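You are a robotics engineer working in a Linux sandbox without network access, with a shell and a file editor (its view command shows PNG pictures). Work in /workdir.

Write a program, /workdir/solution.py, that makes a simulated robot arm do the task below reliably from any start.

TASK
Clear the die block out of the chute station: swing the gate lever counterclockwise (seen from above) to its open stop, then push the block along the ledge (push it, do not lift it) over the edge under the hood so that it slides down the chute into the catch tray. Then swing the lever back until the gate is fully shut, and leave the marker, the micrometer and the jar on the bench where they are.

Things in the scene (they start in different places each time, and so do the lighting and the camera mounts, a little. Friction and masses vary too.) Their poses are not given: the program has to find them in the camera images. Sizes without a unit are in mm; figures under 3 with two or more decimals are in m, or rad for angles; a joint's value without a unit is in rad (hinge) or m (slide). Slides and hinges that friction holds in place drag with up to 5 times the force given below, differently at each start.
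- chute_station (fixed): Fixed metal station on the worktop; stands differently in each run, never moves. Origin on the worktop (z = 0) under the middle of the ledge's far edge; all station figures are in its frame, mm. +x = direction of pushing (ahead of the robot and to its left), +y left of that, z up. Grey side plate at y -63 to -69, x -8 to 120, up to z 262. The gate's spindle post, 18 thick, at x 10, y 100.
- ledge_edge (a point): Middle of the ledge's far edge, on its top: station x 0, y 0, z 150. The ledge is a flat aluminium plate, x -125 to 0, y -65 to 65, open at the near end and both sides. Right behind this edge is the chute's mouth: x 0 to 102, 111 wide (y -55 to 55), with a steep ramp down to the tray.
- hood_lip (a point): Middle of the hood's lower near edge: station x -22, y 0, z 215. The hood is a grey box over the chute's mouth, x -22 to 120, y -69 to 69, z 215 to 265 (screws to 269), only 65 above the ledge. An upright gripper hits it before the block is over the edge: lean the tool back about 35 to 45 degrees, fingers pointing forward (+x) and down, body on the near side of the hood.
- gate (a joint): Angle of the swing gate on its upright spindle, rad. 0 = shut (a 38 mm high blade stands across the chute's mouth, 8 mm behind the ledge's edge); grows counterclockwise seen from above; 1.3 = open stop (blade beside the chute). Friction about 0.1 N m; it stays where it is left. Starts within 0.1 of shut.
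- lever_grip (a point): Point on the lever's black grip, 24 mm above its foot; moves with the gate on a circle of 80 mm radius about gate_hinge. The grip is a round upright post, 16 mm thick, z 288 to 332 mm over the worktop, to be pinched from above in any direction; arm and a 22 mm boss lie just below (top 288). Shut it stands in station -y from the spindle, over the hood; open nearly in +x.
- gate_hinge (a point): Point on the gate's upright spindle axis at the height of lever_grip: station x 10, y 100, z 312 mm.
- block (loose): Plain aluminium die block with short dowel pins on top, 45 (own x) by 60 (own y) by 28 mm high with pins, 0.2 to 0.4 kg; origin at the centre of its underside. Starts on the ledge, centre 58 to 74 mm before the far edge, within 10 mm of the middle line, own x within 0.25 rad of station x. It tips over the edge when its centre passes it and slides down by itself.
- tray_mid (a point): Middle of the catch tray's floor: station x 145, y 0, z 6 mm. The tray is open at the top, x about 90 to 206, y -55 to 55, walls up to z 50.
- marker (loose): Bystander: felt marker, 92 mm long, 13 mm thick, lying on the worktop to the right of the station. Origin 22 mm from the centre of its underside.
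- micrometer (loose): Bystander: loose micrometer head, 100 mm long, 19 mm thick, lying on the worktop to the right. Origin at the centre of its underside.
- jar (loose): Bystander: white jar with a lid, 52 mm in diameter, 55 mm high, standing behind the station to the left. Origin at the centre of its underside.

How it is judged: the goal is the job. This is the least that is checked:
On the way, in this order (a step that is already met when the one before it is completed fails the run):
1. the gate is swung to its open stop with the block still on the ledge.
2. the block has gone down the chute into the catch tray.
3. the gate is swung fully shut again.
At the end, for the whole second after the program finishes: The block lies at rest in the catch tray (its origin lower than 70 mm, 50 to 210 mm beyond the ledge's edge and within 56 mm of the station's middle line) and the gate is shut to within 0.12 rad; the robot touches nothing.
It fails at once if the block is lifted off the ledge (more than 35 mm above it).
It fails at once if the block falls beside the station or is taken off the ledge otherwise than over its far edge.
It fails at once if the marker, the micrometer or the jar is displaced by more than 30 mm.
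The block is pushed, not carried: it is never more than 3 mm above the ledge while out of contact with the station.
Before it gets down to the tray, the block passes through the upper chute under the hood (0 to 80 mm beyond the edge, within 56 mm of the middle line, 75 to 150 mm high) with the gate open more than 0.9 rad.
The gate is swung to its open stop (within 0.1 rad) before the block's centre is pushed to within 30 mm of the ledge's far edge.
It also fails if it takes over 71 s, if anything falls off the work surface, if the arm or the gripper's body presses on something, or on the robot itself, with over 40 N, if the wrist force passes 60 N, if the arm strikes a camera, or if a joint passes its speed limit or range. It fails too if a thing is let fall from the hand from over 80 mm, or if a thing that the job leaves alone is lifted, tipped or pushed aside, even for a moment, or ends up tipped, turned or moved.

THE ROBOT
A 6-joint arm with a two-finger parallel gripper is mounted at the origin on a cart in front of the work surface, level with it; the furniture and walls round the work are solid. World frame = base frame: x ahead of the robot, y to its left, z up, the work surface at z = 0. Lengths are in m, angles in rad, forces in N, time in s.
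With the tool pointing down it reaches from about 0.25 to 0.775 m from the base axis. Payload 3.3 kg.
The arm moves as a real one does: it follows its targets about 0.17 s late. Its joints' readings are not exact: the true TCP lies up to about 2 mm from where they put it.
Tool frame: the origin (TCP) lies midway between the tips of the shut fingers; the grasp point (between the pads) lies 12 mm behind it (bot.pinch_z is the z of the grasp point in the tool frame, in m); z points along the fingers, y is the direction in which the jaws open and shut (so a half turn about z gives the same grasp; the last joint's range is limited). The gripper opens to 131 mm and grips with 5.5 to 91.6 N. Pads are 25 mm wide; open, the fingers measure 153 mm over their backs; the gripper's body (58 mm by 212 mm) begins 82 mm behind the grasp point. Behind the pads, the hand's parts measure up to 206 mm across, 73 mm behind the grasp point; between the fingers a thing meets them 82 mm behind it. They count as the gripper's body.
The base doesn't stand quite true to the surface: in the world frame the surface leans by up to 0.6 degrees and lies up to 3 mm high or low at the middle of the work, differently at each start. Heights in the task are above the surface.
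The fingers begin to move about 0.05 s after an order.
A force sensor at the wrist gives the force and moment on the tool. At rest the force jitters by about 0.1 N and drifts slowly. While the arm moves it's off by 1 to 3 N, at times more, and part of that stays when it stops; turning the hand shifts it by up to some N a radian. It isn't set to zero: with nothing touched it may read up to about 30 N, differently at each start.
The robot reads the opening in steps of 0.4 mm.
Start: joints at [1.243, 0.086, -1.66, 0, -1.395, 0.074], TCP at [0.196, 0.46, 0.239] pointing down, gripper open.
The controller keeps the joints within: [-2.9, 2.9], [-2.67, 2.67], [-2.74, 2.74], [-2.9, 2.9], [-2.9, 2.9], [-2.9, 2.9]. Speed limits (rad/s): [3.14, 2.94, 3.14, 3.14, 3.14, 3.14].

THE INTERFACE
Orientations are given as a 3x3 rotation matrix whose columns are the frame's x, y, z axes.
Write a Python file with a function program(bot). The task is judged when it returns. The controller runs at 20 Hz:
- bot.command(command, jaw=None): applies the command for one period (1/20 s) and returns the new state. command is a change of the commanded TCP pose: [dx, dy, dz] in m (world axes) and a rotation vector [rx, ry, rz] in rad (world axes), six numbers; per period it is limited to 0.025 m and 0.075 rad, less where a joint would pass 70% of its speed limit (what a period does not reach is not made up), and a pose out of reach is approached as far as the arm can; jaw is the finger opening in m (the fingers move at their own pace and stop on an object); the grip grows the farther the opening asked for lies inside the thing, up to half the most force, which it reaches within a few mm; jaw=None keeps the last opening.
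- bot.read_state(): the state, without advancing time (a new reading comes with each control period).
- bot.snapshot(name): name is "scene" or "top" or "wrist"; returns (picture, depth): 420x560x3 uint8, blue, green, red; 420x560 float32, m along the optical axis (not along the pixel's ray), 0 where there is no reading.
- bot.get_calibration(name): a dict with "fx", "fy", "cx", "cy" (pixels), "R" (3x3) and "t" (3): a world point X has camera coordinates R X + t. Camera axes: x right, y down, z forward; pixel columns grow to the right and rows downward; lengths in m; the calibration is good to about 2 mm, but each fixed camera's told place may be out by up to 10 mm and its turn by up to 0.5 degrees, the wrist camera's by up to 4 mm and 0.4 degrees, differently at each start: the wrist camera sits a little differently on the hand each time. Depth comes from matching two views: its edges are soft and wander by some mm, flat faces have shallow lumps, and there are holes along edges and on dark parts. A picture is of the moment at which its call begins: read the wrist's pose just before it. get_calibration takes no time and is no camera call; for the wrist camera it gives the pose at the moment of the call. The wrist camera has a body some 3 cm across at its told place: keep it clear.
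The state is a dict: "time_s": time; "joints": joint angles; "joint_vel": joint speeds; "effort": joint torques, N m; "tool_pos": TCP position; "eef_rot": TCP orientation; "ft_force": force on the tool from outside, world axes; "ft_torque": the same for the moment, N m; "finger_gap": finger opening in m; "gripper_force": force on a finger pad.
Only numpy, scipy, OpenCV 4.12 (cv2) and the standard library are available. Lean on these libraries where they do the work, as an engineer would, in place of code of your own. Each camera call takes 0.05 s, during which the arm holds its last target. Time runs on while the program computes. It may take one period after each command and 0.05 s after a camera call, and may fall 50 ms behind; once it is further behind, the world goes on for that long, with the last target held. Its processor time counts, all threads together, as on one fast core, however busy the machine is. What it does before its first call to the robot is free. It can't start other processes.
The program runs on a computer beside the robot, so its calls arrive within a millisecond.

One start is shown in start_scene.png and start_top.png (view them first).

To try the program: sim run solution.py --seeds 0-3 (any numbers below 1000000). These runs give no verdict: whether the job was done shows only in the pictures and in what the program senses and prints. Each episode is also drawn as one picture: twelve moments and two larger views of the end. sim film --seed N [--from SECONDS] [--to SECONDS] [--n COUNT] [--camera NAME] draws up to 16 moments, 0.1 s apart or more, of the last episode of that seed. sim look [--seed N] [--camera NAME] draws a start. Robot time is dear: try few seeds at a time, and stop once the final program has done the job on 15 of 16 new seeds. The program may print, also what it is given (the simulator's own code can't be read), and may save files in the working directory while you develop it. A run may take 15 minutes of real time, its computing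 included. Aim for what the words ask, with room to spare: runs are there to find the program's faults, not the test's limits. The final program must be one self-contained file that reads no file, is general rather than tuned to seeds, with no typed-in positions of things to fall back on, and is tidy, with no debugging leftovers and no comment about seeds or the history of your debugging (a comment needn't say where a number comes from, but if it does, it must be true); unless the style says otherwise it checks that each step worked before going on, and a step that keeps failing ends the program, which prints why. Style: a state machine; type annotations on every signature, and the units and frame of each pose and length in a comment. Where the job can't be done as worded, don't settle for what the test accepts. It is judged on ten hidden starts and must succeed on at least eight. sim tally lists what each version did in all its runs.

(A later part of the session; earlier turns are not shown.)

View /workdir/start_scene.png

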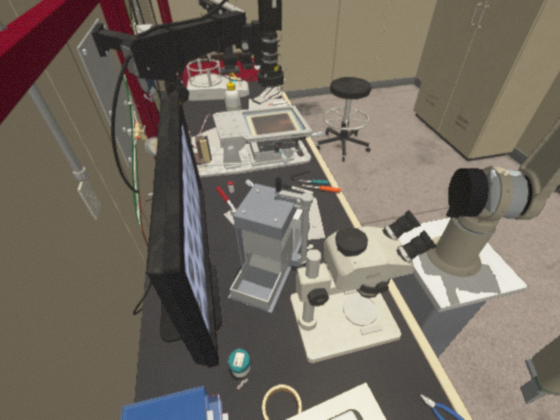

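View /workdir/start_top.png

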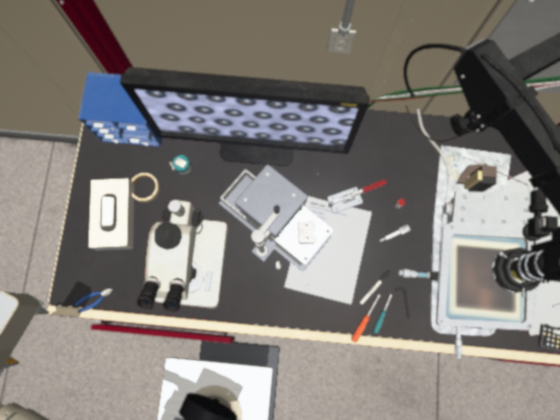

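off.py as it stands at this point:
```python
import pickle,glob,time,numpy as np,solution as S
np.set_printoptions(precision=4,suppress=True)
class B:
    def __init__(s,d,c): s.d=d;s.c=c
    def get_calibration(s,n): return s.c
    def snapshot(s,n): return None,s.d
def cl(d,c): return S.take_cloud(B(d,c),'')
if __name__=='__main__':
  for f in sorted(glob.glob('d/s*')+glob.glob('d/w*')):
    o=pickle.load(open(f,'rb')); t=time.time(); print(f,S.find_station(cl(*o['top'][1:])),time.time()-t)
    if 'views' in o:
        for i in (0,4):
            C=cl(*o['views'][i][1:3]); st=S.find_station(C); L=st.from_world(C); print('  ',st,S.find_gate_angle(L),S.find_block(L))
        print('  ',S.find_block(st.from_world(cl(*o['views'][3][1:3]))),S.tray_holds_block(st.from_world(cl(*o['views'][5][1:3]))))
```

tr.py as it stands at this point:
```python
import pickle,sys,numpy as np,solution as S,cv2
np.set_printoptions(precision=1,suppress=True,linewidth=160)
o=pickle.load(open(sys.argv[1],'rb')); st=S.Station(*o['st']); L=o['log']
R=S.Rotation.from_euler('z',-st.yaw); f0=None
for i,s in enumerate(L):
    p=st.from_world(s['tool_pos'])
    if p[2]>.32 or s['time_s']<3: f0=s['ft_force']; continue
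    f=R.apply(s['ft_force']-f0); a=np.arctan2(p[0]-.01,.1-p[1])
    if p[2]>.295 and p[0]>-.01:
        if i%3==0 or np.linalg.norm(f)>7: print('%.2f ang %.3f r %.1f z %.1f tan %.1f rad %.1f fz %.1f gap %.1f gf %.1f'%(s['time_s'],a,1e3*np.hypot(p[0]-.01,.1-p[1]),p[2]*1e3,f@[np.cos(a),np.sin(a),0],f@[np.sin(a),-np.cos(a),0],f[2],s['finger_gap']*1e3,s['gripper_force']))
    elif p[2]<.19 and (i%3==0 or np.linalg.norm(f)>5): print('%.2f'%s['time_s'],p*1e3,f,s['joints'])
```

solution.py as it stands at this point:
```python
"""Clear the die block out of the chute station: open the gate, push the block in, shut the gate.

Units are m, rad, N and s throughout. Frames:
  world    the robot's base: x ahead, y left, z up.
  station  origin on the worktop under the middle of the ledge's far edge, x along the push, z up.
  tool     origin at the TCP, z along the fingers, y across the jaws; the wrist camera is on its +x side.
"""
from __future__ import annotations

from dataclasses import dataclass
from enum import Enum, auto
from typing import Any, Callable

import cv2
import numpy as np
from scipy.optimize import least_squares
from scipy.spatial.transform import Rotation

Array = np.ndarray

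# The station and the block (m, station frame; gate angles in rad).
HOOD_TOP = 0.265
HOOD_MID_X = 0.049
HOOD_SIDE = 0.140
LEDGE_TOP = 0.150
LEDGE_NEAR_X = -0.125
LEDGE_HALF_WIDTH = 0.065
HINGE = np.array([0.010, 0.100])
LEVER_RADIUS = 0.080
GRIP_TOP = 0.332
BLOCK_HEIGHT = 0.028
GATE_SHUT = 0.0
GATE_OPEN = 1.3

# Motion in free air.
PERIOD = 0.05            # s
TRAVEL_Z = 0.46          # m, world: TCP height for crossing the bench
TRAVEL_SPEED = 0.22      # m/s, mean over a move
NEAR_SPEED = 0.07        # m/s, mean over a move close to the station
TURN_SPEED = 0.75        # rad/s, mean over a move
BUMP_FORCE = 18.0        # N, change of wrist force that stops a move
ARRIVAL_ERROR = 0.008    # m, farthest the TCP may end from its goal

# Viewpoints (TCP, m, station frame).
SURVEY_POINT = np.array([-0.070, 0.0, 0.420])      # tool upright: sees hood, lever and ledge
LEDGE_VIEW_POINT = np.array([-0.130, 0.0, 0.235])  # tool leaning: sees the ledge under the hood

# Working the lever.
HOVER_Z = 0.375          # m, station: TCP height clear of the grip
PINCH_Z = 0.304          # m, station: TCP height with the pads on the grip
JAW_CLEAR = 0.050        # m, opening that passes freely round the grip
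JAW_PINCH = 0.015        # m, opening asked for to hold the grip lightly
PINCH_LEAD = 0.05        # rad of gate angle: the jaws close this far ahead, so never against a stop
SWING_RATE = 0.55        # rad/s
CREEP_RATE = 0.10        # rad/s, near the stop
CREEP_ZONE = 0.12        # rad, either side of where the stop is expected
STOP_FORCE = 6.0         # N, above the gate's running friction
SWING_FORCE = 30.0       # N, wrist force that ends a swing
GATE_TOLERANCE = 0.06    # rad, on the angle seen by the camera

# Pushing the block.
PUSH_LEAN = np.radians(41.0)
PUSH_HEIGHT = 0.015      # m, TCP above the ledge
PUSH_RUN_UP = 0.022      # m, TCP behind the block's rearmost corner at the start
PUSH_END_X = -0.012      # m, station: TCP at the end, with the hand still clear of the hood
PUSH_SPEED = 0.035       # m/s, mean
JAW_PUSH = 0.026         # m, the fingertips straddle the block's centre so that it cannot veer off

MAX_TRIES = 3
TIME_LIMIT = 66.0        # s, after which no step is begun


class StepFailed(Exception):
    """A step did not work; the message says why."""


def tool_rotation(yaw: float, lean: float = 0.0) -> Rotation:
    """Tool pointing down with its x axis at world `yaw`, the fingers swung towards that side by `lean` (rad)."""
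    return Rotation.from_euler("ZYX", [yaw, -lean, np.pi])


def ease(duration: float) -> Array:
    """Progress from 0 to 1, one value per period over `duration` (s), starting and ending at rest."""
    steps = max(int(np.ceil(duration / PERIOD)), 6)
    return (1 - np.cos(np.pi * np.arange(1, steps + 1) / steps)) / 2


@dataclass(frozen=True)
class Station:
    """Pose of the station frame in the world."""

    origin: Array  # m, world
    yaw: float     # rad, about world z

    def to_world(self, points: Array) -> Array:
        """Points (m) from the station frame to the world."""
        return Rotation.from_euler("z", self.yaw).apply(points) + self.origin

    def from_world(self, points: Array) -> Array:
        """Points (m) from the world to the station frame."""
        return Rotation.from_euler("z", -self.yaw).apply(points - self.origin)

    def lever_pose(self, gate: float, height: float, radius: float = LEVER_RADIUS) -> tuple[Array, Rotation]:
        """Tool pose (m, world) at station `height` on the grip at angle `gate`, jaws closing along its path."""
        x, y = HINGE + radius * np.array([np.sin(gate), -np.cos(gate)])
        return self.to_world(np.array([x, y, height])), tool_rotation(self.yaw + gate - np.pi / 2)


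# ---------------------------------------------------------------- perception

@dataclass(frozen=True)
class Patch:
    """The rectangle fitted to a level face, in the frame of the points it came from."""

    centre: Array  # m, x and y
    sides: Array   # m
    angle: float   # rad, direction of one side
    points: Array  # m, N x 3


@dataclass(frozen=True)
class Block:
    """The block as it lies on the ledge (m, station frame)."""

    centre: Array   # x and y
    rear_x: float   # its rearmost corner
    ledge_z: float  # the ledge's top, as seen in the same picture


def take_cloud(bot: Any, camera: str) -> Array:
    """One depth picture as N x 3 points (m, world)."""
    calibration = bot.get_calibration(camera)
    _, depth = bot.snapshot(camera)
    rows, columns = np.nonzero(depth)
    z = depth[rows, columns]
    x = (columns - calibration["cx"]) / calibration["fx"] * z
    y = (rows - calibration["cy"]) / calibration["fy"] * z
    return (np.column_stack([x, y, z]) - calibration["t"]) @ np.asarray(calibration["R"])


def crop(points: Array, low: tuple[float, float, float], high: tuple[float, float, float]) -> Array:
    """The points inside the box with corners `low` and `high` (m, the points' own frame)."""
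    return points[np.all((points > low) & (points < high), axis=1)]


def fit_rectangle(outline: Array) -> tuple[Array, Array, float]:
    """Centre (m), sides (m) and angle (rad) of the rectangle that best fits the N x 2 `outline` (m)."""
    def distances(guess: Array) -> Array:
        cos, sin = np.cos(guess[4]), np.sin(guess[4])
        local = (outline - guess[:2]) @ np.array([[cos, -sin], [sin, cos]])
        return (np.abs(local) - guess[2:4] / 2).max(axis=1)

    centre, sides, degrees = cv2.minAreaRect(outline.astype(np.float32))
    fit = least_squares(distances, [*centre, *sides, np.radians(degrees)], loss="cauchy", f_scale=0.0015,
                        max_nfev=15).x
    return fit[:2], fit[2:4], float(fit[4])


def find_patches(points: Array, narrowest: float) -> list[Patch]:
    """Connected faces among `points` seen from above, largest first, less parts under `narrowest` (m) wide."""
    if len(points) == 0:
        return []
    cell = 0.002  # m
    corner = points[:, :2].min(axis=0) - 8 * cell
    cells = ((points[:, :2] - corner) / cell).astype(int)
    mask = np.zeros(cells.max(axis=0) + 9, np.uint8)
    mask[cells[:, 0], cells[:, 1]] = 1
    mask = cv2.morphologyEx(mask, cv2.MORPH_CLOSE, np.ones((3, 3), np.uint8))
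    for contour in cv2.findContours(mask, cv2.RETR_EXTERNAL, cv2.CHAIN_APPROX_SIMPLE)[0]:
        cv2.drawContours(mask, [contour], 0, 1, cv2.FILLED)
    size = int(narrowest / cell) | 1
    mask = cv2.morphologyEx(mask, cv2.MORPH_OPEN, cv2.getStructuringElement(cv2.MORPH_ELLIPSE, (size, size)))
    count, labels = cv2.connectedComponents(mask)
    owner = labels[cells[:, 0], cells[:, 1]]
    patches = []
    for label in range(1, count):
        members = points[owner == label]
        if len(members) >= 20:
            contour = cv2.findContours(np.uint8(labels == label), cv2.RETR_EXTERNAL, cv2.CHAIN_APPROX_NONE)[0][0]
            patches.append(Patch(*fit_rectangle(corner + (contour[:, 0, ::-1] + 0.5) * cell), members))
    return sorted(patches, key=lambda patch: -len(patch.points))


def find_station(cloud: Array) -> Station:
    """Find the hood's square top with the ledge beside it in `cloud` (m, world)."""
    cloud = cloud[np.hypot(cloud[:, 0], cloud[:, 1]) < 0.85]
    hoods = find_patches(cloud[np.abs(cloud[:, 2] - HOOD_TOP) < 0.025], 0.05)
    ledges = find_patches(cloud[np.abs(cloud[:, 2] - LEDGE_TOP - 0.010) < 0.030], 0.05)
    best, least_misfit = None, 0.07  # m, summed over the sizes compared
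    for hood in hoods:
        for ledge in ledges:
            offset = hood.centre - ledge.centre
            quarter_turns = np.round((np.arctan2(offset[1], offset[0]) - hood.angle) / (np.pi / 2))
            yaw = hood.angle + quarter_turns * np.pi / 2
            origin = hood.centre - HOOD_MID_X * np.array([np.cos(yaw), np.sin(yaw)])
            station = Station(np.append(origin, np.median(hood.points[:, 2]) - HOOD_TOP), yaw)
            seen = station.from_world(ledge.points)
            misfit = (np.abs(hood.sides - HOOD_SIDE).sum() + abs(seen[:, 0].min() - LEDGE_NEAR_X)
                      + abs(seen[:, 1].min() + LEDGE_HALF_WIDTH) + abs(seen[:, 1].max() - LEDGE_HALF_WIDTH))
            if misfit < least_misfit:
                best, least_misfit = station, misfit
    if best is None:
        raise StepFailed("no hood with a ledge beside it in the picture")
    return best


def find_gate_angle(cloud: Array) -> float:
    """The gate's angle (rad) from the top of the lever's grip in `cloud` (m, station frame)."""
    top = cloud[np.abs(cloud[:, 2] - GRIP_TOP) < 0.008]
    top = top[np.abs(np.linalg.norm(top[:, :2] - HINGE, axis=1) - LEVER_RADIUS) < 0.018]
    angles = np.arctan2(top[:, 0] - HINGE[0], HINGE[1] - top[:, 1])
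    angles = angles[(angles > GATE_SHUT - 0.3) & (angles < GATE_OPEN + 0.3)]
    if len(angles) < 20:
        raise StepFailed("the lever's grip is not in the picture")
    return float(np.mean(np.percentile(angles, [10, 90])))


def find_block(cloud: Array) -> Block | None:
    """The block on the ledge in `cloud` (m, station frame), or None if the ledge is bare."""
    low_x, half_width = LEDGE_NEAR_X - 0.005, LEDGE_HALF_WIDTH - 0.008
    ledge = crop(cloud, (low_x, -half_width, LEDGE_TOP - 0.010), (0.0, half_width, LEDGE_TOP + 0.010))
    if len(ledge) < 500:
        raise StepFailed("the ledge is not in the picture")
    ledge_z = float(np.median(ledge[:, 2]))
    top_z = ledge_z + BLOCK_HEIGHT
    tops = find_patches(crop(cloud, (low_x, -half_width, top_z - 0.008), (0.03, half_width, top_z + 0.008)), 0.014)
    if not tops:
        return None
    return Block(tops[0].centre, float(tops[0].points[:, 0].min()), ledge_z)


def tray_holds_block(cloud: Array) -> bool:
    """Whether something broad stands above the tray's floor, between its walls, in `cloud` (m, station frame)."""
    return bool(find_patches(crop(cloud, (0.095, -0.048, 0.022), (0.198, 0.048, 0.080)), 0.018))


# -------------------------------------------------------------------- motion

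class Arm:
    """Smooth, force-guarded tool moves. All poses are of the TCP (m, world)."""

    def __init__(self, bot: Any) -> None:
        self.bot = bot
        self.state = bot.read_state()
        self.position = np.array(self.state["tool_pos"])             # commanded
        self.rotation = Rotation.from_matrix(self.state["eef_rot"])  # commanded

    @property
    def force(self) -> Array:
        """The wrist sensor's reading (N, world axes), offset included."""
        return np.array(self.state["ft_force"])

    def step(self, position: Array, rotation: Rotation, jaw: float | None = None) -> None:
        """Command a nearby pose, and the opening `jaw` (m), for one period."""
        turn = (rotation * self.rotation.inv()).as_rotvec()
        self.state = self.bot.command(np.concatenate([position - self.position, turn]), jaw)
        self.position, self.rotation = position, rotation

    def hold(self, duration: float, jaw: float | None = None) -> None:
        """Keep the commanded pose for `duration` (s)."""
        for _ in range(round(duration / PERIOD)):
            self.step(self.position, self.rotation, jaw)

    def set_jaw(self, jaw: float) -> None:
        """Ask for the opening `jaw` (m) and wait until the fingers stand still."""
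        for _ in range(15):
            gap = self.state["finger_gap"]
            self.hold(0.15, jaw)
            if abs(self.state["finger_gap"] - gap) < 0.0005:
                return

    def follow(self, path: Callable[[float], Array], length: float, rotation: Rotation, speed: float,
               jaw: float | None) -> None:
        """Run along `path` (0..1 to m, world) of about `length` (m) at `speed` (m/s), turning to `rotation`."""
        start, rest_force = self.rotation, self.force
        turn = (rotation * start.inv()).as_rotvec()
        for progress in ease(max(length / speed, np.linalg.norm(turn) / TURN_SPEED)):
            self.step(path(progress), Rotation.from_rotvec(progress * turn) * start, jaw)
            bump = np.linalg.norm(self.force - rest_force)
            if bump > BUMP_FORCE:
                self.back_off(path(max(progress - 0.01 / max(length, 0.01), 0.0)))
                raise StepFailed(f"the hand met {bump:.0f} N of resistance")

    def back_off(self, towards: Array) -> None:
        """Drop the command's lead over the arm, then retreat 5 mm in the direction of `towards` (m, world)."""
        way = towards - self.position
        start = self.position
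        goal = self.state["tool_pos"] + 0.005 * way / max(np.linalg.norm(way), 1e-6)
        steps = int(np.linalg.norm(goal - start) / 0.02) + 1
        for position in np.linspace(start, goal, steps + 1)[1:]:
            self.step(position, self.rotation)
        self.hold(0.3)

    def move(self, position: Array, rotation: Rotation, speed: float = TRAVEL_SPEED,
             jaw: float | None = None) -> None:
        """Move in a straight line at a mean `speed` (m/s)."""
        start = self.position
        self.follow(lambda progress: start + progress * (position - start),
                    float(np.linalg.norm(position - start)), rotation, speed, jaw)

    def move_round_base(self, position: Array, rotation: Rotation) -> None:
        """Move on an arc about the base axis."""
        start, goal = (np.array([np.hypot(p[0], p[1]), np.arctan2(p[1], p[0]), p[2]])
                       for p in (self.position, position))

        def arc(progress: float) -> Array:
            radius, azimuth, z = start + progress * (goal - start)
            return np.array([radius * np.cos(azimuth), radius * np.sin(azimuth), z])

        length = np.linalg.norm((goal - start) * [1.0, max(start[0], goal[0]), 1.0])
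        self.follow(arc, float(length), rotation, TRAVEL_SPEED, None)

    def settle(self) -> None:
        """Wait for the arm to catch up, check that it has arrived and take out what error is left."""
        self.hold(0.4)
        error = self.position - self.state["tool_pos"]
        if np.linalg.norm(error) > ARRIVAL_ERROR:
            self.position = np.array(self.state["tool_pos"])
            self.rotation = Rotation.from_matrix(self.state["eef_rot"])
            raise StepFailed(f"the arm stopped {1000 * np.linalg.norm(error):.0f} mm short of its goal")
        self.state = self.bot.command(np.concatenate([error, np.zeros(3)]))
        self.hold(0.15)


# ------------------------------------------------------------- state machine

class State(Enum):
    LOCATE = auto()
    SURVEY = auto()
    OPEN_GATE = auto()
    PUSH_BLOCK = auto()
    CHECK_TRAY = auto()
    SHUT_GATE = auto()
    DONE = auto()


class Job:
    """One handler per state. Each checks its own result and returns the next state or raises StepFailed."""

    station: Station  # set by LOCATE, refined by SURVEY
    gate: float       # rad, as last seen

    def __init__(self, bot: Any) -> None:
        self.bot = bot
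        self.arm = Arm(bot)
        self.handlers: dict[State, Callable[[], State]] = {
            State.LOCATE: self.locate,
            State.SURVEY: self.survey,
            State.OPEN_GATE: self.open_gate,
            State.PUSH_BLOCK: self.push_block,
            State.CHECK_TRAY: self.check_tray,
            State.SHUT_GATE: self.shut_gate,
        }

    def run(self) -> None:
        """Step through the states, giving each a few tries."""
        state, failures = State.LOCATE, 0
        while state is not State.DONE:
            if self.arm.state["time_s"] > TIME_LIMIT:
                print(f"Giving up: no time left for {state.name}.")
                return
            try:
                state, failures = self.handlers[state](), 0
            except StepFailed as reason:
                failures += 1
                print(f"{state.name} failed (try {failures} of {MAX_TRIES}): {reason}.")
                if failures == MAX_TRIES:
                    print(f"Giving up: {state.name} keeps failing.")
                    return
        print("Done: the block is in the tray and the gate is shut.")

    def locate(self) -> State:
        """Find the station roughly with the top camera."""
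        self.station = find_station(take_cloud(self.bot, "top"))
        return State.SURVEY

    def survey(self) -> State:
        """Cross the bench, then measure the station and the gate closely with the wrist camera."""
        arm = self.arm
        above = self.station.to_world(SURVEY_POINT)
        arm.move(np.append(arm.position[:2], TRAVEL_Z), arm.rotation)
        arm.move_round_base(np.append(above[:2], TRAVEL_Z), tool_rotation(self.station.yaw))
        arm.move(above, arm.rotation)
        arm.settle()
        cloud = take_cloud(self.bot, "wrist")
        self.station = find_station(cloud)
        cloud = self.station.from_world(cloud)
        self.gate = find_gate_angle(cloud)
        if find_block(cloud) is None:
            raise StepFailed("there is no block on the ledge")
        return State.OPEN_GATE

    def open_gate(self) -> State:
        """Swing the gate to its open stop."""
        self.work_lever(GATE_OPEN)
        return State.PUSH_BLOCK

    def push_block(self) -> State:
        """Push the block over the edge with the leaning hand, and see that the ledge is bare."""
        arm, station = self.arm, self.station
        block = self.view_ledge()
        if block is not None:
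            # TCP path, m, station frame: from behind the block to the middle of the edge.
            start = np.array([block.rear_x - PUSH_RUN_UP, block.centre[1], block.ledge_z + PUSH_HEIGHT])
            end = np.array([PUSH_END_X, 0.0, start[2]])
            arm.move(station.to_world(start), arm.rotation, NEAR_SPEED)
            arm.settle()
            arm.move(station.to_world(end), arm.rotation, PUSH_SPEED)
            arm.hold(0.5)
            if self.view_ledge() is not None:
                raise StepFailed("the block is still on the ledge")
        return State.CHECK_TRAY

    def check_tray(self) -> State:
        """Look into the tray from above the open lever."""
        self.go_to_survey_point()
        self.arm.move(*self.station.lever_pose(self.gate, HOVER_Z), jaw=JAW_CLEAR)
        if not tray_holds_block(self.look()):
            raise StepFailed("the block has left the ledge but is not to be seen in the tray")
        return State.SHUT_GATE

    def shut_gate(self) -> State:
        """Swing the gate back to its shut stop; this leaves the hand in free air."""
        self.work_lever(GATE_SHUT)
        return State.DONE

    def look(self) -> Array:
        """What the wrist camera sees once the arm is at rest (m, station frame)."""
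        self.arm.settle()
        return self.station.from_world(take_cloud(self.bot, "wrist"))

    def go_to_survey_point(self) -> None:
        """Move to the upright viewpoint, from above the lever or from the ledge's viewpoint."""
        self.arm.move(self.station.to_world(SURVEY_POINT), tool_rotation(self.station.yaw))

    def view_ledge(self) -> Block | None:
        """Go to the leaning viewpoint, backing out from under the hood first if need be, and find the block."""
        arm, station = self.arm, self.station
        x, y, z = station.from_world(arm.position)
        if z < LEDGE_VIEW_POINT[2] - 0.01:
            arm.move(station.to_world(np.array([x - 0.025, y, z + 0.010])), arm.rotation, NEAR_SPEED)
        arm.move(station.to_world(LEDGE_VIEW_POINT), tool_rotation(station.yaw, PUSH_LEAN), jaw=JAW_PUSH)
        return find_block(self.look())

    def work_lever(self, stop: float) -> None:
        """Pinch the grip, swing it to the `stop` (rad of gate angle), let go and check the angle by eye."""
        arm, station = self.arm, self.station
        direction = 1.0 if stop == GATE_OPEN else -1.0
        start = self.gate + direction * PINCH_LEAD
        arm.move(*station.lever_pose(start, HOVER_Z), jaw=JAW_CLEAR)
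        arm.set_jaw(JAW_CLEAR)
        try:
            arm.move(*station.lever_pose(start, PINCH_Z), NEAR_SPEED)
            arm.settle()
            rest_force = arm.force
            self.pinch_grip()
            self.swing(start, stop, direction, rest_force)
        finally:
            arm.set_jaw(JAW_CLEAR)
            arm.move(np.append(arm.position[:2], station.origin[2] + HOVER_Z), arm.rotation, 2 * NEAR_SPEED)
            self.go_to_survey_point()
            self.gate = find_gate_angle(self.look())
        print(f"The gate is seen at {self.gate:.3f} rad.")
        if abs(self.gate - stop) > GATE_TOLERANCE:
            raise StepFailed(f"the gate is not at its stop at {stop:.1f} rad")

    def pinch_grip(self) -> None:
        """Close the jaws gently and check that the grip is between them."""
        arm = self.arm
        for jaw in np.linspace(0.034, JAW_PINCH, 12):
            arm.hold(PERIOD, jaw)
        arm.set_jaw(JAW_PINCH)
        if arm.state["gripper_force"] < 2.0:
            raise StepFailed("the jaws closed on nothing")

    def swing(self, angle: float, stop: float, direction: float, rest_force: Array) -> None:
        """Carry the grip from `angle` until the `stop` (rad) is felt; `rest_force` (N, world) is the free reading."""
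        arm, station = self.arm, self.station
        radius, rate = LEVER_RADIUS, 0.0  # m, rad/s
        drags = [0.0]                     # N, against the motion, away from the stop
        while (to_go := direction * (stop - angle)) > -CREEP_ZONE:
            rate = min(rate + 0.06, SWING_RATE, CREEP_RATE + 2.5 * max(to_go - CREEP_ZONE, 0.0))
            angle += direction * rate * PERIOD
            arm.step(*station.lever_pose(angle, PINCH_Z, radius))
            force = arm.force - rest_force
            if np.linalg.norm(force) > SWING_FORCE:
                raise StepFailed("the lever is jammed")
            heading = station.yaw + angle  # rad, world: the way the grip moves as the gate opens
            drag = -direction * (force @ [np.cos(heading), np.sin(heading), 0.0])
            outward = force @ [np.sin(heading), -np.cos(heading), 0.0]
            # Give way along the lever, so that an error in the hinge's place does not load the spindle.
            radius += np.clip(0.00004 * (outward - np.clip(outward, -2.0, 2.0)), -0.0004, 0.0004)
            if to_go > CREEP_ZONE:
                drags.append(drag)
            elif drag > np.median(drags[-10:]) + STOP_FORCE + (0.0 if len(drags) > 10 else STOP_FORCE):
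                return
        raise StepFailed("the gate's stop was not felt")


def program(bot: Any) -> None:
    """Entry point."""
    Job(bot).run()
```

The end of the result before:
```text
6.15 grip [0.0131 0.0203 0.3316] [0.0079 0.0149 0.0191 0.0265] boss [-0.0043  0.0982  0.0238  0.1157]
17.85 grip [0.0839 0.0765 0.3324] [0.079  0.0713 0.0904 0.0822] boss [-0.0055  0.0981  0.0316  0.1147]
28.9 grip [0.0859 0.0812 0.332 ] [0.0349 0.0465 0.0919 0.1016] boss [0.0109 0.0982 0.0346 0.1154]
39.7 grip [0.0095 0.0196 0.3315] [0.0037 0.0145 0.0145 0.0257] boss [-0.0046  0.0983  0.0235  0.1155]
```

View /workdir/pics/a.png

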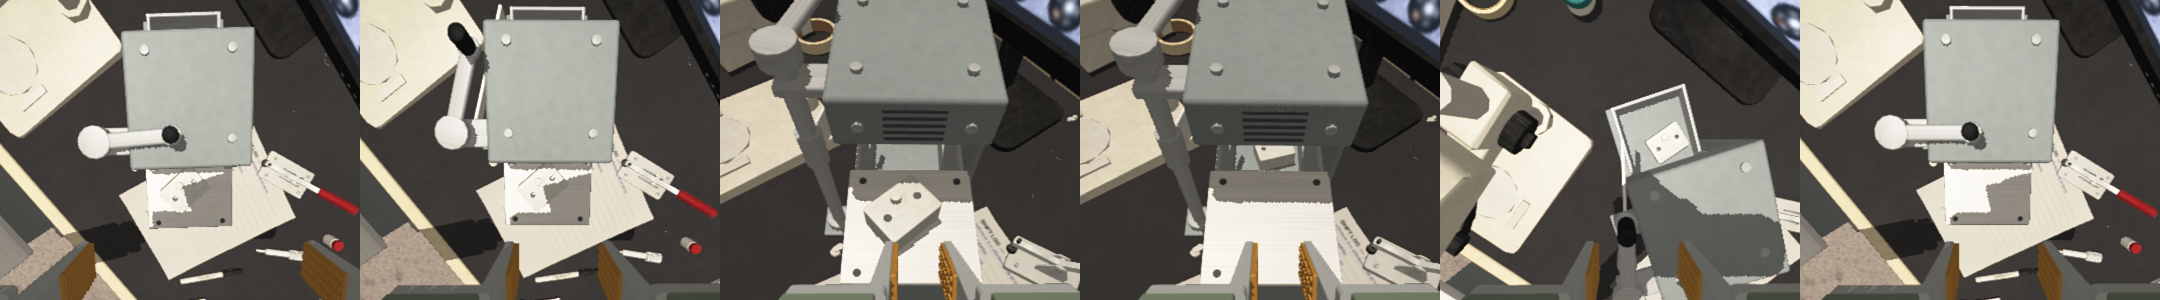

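```bash
cd /workdir; python3 - <<'E'
s=open('solution.py').read()
def rep(a,b):
    global s
    assert s.count(a)==1,a
    s=s.replace(a,b)
rep('''    """The gate's angle (rad) from the top of the lever's grip in `cloud` (m, station frame)."""
    top = cloud[np.abs(cloud[:, 2] - GRIP_TOP) < 0.008]
''','''    """The gate's angle (rad) from where the grip's top stands relative to the hood in `cloud` (m, world)."""
    cloud = find_station(cloud).from_world(cloud)
    top = cloud[np.abs(cloud[:, 2] - GRIP_TOP) < 0.004]
''')
rep('''        cloud = self.station.from_world(cloud)
        self.gate = find_gate_angle(cloud)
        if find_block(cloud) is None:''','''        self.gate = find_gate_angle(cloud)
        if find_block(self.station.from_world(cloud)) is None:''')
rep('''        arm.settle()
        cloud = take_cloud(self.bot, "wrist")
''','''        cloud = self.look()
''')
rep('''(m, station frame)."""
        self.arm.settle()
        return self.station.from_world(take_cloud(self.bot, "wrist"))''','''(m, world)."""
        self.arm.settle()
        return take_cloud(self.bot, "wrist")''')
rep("tray_holds_block(self.look())","tray_holds_block(self.station.from_world(self.look()))")
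rep("return find_block(self.look())","return find_block(station.from_world(self.look()))")
a=s.index('        arm, station = self.arm, self.station\n        block = self.view_ledge()'); b=s.index('        return State.CHECK_TRAY')
s=s[:a]+'''        block = self.view_ledge()
        if block is not None:
            self.push(block)
            if self.view_ledge() is not None:
                raise StepFailed("the block is still on the ledge")
'''+s[b:]
rep('''    def work_lever(''','''    def push(self, block: Block) -> None:
        """Push the `block` along the ledge, re-aiming on the way since a skew block shifts sideways as it turns."""
        arm, station = self.arm, self.station
        # TCP, m, station frame.
        x, y, z = block.rear_x - PUSH_RUN_UP, block.centre[1], block.ledge_z + PUSH_HEIGHT
        arm.move(station.to_world(np.array([x, y, z])), arm.rotation, NEAR_SPEED)
        arm.settle()
        if x < PUSH_CHECK_X:
            y /= 2
            arm.move(station.to_world(np.array([PUSH_CHECK_X, y, z])), arm.rotation, PUSH_SPEED)
            moved = find_block(station.from_world(self.look()))
            if moved is None:
                raise StepFailed("the block was lost from sight during the push")
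            block = moved
        y -= np.clip(block.centre[1], -PUSH_STEER, PUSH_STEER)
        arm.move(station.to_world(np.array([PUSH_END_X, y, z])), arm.rotation, PUSH_SPEED)
        arm.hold(0.5)

    def work_lever(''')
rep('''PUSH_END_X =''','''PUSH_CHECK_X = -0.062    # m, station: TCP when the push is re-aimed, the block still in sight
PUSH_STEER = 0.015       # m, most sideways correction from there on
PUSH_END_X =''')
rep("JAW_CLEAR = 0.050","JAW_CLEAR = 0.064")
rep("np.linspace(0.034, JAW_PINCH, 12)","np.linspace(0.044, JAW_PINCH, 16)")
rep("GATE_TOLERANCE = 0.06 ","GATE_TOLERANCE = 0.07 ")
rep("TIME_LIMIT = 66.0","TIME_LIMIT = 59.0")
open('solution.py','w').write(s)
E
python3 - <<'E'
import pickle,solution as S
from off import cl
o=pickle.load(open('d/r_0.9406.pkl','rb'))
for i in (1,2,6): print(S.find_gate_angle(cl(*o['snaps'][i][2:4])))
E
cat >> wrap.py <<'E'
_fb=find_block
def find_block(c):
    b=_fb(c); print('  block',b and (b.centre.round(4),round(b.rear_x,4),round(b.ledge_z,4))); return b
E
cat solution.py wrap.py > dev.py; sim run dev.py --seeds 0-3
```

```text
0.04192405894747359
1.094812174294987
0.011810530735968595
seed 0: ran (36.7 s)
  peaks (forces smoothed over 0.04 s; joint_speed as a share of its limit): {'wrist_N': 13.81, 'joint_speed': 0.41}
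  printed:
      block (array([-0.0611,  0.0097]), -0.0957, 0.1496)
    The gate is seen at 1.108 rad.
    OPEN_GATE failed (try 1 of 3): the gate is not at its stop at 1.3 rad.
    The gate is seen at 1.106 rad.
    OPEN_GATE failed (try 2 of 3): the gate is not at its stop at 1.3 rad.
    The gate is seen at 1.175 rad.
    OPEN_GATE failed (try 3 of 3): the gate is not at its stop at 1.3 rad.
    Giving up: OPEN_GATE keeps failing.
    Station(origin=array([ 0.55970661, -0.18044737,  0.003517  ]), yaw=np.float64(0.9405733155628322))
seed 1: ran (35.35 s)
  peaks (forces smoothed over 0.04 s; joint_speed as a share of its limit): {'wrist_N': 22.76, 'joint_speed': 0.42}
  printed:
      block (array([-0.0694, -0.0006]), -0.1016, 0.151)
    The gate is seen at 1.082 rad.
    OPEN_GATE failed (try 1 of 3): the gate is not at its stop at 1.3 rad.
    The gate is seen at 1.085 rad.
    OPEN_GATE failed (try 2 of 3): the gate is not at its stop at 1.3 rad.
    OPEN_GATE failed (try 3 of 3): no hood with a ledge beside it in the picture.
    Giving up: OPEN_GATE keeps failing.
    Station(origin=array([ 0.55204156, -0.11689074,  0.00136972]), yaw=np.float64(1.4060279308292505))
seed 2: ran (37.45 s)
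  peaks (forces smoothed over 0.04 s; joint_speed as a share of its limit): {'wrist_N': 16.31, 'joint_speed': 0.43}
  printed:
      block (array([-0.0635,  0.002 ]), -0.0935, 0.1491)
    The gate is seen at 1.087 rad.
    OPEN_GATE failed (try 1 of 3): the gate is not at its stop at 1.3 rad.
    The gate is seen at 1.105 rad.
    OPEN_GATE failed (try 2 of 3): the gate is not at its stop at 1.3 rad.
    The gate is seen at 1.105 rad.
    OPEN_GATE failed (try 3 of 3): the gate is not at its stop at 1.3 rad.
    Giving up: OPEN_GATE keeps failing.
    Station(origin=array([ 0.53570449, -0.17899894, -0.00122835]), yaw=np.float64(0.9531457498589552))
seed 3: ran (36.2 s)
  peaks (forces smoothed over 0.04 s; joint_speed as a share of its limit): {'wrist_N': 24.19, 'joint_speed': 0.43}
  printed:
      block (array([-0.0715, -0.0036]), -0.1009, 0.1498)
    The gate is seen at 1.091 rad.
    OPEN_GATE failed (try 1 of 3): the gate is not at its stop at 1.3 rad.
    The gate is seen at 1.097 rad.
    OPEN_GATE failed (try 2 of 3): the gate is not at its stop at 1.3 rad.
    The gate is seen at 1.105 rad.
    OPEN_GATE failed (try 3 of 3): the gate is not at its stop at 1.3 rad.
    Giving up: OPEN_GATE keeps failing.
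    Station(origin=array([ 5.23286900e-01, -1.81214480e-01, -4.79934041e-04]), yaw=np.float64(1.211364937554966))
seed 0 drawn, picture: /workdir/pics/film_11_0.png
seed 1 drawn, picture: /workdir/pics/film_11_1.png
seed 2 drawn, picture: /workdir/pics/film_11_2.png
seed 3 drawn, picture: /workdir/pics/film_11_3.png
4 run
```

```bash
cd /workdir; cat > ga.py <<'E'
import pickle,glob,numpy as np,solution as S,cv2
from off import cl
np.set_printoptions(precision=1,suppress=True)
for f in sorted(glob.glob('d/r_*')):
    o=pickle.load(open(f,'rb')); st=S.Station(*o['st']); print(f)
    for n,p,d,c,s in o['snaps'][1:]:
        if st.from_world(s['tool_pos'])[2]<.4: continue
        L=st.from_world(cl(d,c)); r=np.linalg.norm(L[:,:2]-S.HINGE,axis=1)
        g=S.find_patches(L[(abs(L[:,2]-.332)<.005)&(abs(r-.08)<.02)&(L[:,0]>-.02)&(L[:,1]<.11)],.006)
        cap=S.find_patches(L[(abs(L[:,2]-.288)<.008)&(r<.03)],.022)
        arm=L[(abs(L[:,2]-.282)<.010)&(r>.025)&(r<.06)]
        G=g[0].centre; C=cap[0].centre; A=lambda v:round(float(np.arctan2(v[0],-v[1])),3)
        print('  ',G*1e3,g[0].sides*1e3,C*1e3,cap[0].sides*1e3,np.median(cap[0].points[:,2]).round(4),np.median(arm[:,2]).round(4),'model',A(G-S.HINGE),'cap',A(G-C),np.linalg.norm(G-C).round(4))
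E
python3 ga.py; python3 tr.py d/r_1.2114.pkl | awk '{ if ($9>8||$9<-8||$11>11||$11<-11||$13>11||$13<-11) print }'|head -70
```

```text
d/r_0.9406.pkl
   [13.4 20.5] [12.1 11.6] [ 8.9 97.6] [34.8 26.4] 0.2893 0.2879 model 0.042 cap 0.057 0.0772
   [86.5 77.9] [13.6 11. ] [10.  99.8] [28.4 29.1] 0.2893 0.2883 model 1.289 cap 1.292 0.0795
   [85.8 77.3] [12.3 11.6] [ 10.  100.5] [32.5 26.5] 0.2894 0.2884 model 1.28 cap 1.275 0.0793
   [85.9 77.3] [11.8 13.3] [ 10.3 100.4] [30.7 30.3] 0.2892 0.2883 model 1.28 cap 1.274 0.079
d/r_0.9531.pkl
   [11.4 19.2] [10.6 11.4] [ 8.7 98.2] [30.5 26.6] 0.2883 0.2871 model 0.017 cap 0.035 0.0791
   [85.1 78.3] [11.8 13. ] [ 8.7 98. ] [27.8 29.2] 0.2882 0.2875 model 1.289 cap 1.318 0.0789
   [84.7 79.1] [13.3 11.8] [ 8.5 98.3] [28.1 29.2] 0.2882 0.2875 model 1.297 cap 1.324 0.0786
   [84.7 77.9] [11.8 12.3] [ 8.8 98. ] [28. 29.] 0.2882 0.2874 model 1.284 cap 1.312 0.0784
d/r_1.2114.pkl
   [16.3 19.9] [11.8 11.7] [ 9.6 97.2] [35.  24.8] 0.2878 0.2871 model 0.079 cap 0.086 0.0775
   [85.9 78. ] [13.1 10.3] [10.2 98.8] [28.4 27.4] 0.2878 0.2869 model 1.289 cap 1.302 0.0785
   [85.7 77.8] [11.7 11.1] [10.7 98.1] [29. 28.] 0.2877 0.287 model 1.286 cap 1.307 0.0777
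   [85.7 77.7] [12.2 12.2] [10.9 98.3] [29.5 27.9] 0.2878 0.287 model 1.284 cap 1.302 0.0776
d/r_1.4060.pkl
   [15.1 20.7] [11.8 11.7] [ 9.9 97.8] [31.5 26.3] 0.2896 0.288 model 0.065 cap 0.068 0.0773
   [87.3 76.8] [11.7 11.5] [10.6 99.3] [26.4 31.2] 0.2896 0.2882 model 1.28 cap 1.286 0.08
   [87.  77.7] [13.1 10.3] [11.2 98.7] [28.7 29.5] 0.2896 0.2882 model 1.289 cap 1.301 0.0787
   [86.8 77.7] [12.9 11.6] [11.8 98.9] [29.1 28.8] 0.2896 0.2882 model 1.288 cap 1.295 0.078
11.60 ang 0.201 r 79.7 z 303.8 tan -4.1 rad -11.7 fz 3.6 gap 15.7 gf 25.5
11.65 ang 0.225 r 79.7 z 303.8 tan -4.2 rad -12.5 fz 8.6 gap 15.7 gf 25.5
11.70 ang 0.250 r 79.6 z 303.8 tan -3.7 rad -13.8 fz 11.0 gap 15.7 gf 25.4
15.40 ang 1.342 r 79.0 z 303.7 tan -9.7 rad -1.7 fz 3.1 gap 15.7 gf 25.7
23.30 ang 1.294 r 80.8 z 303.0 tan -1.2 rad 1.1 fz -11.4 gap 15.7 gf 25.5
23.35 ang 1.300 r 80.8 z 303.0 tan -1.2 rad 0.7 fz -11.5 gap 15.7 gf 25.5
23.40 ang 1.305 r 80.8 z 303.0 tan -1.1 rad 0.7 fz -12.1 gap 15.7 gf 25.5
23.45 ang 1.310 r 80.8 z 303.0 tan -0.7 rad 1.2 fz -12.6 gap 15.7 gf 25.5
23.50 ang 1.315 r 80.8 z 303.0 tan -1.0 rad 1.1 fz -13.1 gap 15.7 gf 25.5
23.55 ang 1.320 r 80.8 z 303.0 tan -0.8 rad 1.3 fz -13.2 gap 15.7 gf 25.5
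23.60 ang 1.325 r 80.8 z 303.0 tan -0.9 rad 1.3 fz -13.8 gap 15.7 gf 25.5
23.65 ang 1.330 r 80.8 z 303.0 tan -0.8 rad 1.7 fz -14.0 gap 15.7 gf 25.5
23.70 ang 1.335 r 80.8 z 303.0 tan -0.5 rad 1.6 fz -14.4 gap 15.7 gf 25.5
23.75 ang 1.340 r 80.8 z 303.0 tan -0.6 rad 1.8 fz -14.8 gap 15.7 gf 25.5
23.80 ang 1.342 r 80.7 z 303.1 tan -11.1 rad 1.1 fz -19.1 gap 15.7 gf 26.1
23.85 ang 1.343 r 80.7 z 303.1 tan -14.7 rad 2.1 fz -21.4 gap 15.7 gf 25.8
32.25 ang 1.342 r 80.5 z 303.2 tan -11.8 rad 3.3 fz -15.1 gap 15.7 gf 26.0
32.30 ang 1.343 r 80.4 z 303.2 tan -14.3 rad 4.0 fz -16.5 gap 15.7 gf 25.8
```

```bash
cd /workdir; python3 - <<'E'
s=open('solution.py').read()
def rep(a,b):
    global s
    assert s.count(a)==1,a
    s=s.replace(a,b)
a=s.index('def find_gate_angle'); b=s.index('def find_block')
s=s[:a]+'''def find_gate_angle(cloud: Array) -> float:
    """The gate's angle (rad) from the top of the lever's grip in `cloud` (m, station frame)."""
    top = cloud[np.abs(cloud[:, 2] - GRIP_TOP) < 0.005]
    top = top[np.abs(np.linalg.norm(top[:, :2] - HINGE, axis=1) - LEVER_RADIUS) < 0.020]
    for patch in find_patches(top, 0.006):
        angle = float(np.arctan2(patch.centre[0] - HINGE[0], HINGE[1] - patch.centre[1]))
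        if GATE_SHUT - 0.2 < angle < GATE_OPEN + 0.2:
            return angle
    raise StepFailed("the lever's grip is not in the picture")


'''+s[b:]
rep('''        cloud = self.look()
        self.station = find_station(cloud)
        self.gate = find_gate_angle(cloud)
        if find_block(self.station.from_world(cloud)) is None:''','''        arm.settle()
        cloud = take_cloud(self.bot, "wrist")
        self.station = find_station(cloud)
        cloud = self.station.from_world(cloud)
        self.gate = find_gate_angle(cloud)
        if find_block(cloud) is None:''')
rep('''(m, world)."""
        self.arm.settle()
        return take_cloud(self.bot, "wrist")''','''(m, station frame)."""
        self.arm.settle()
        return self.station.from_world(take_cloud(self.bot, "wrist"))''')
rep("tray_holds_block(self.station.from_world(self.look()))","tray_holds_block(self.look())")
s=s.replace("find_block(station.from_world(self.look()))","find_block(self.look())")
rep('''        radius, rate = LEVER_RADIUS, 0.0  # m, rad/s
        drags = [0.0]                     # N, against the motion, away from the stop
''','''        radius, height = LEVER_RADIUS, PINCH_Z  # m, station frame
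        rate = 0.0                              # rad/s
        drags: list[float] = []                 # N, against the motion, before the creep zone
''')
rep("lever_pose(angle, PINCH_Z, radius)","lever_pose(angle, height, radius)")
rep('''            # Give way along the lever, so that an error in the hinge's place does not load the spindle.
            radius += np.clip(0.00004 * (outward - np.clip(outward, -2.0, 2.0)), -0.0004, 0.0004)
''','''            # Yield across the grip's path, so that an error in the hinge's place does not load the spindle.
            radius += give_way(outward)
            height += give_way(force[2])
''')
rep('''            elif drag > np.median(drags[-10:]) + STOP_FORCE + (0.0 if len(drags) > 10 else STOP_FORCE):
''','''            elif drag > STOP_FORCE + (np.median(drags[-10:]) if len(drags) > 10 else MOST_GATE_DRAG):
''')
rep('''SWING_FORCE =''','''MOST_GATE_DRAG = 6.3     # N at the grip, assumed when a swing is too short to measure the friction
SWING_FORCE =''')
rep('''@dataclass(frozen=True)
class Station:''','''def give_way(force: float) -> float:
    """How far (m) to move with a `force` (N) in one period; the first 2 N may be sensor error."""
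    return float(np.clip(0.00004 * (force - np.clip(force, -2.0, 2.0)), -0.0004, 0.0004))


@dataclass(frozen=True)
class Station:''')
open('solution.py','w').write(s)
E
python3 - <<'E'
import pickle,glob,solution as S
from off import cl
for f in sorted(glob.glob('d/r_*')):
  o=pickle.load(open(f,'rb')); st=S.Station(*o['st'])
  print([round(S.find_gate_angle(st.from_world(cl(*x[2:4]))),3) for x in o['snaps'][1:]])
E
```

```text
[0.042, 1.289, 1.28, 1.28]
[0.021, 1.289, 1.297, 1.284]
[0.079, 1.289, 1.286, 1.284]
[0.065, 1.28, 1.289, 1.288]
```

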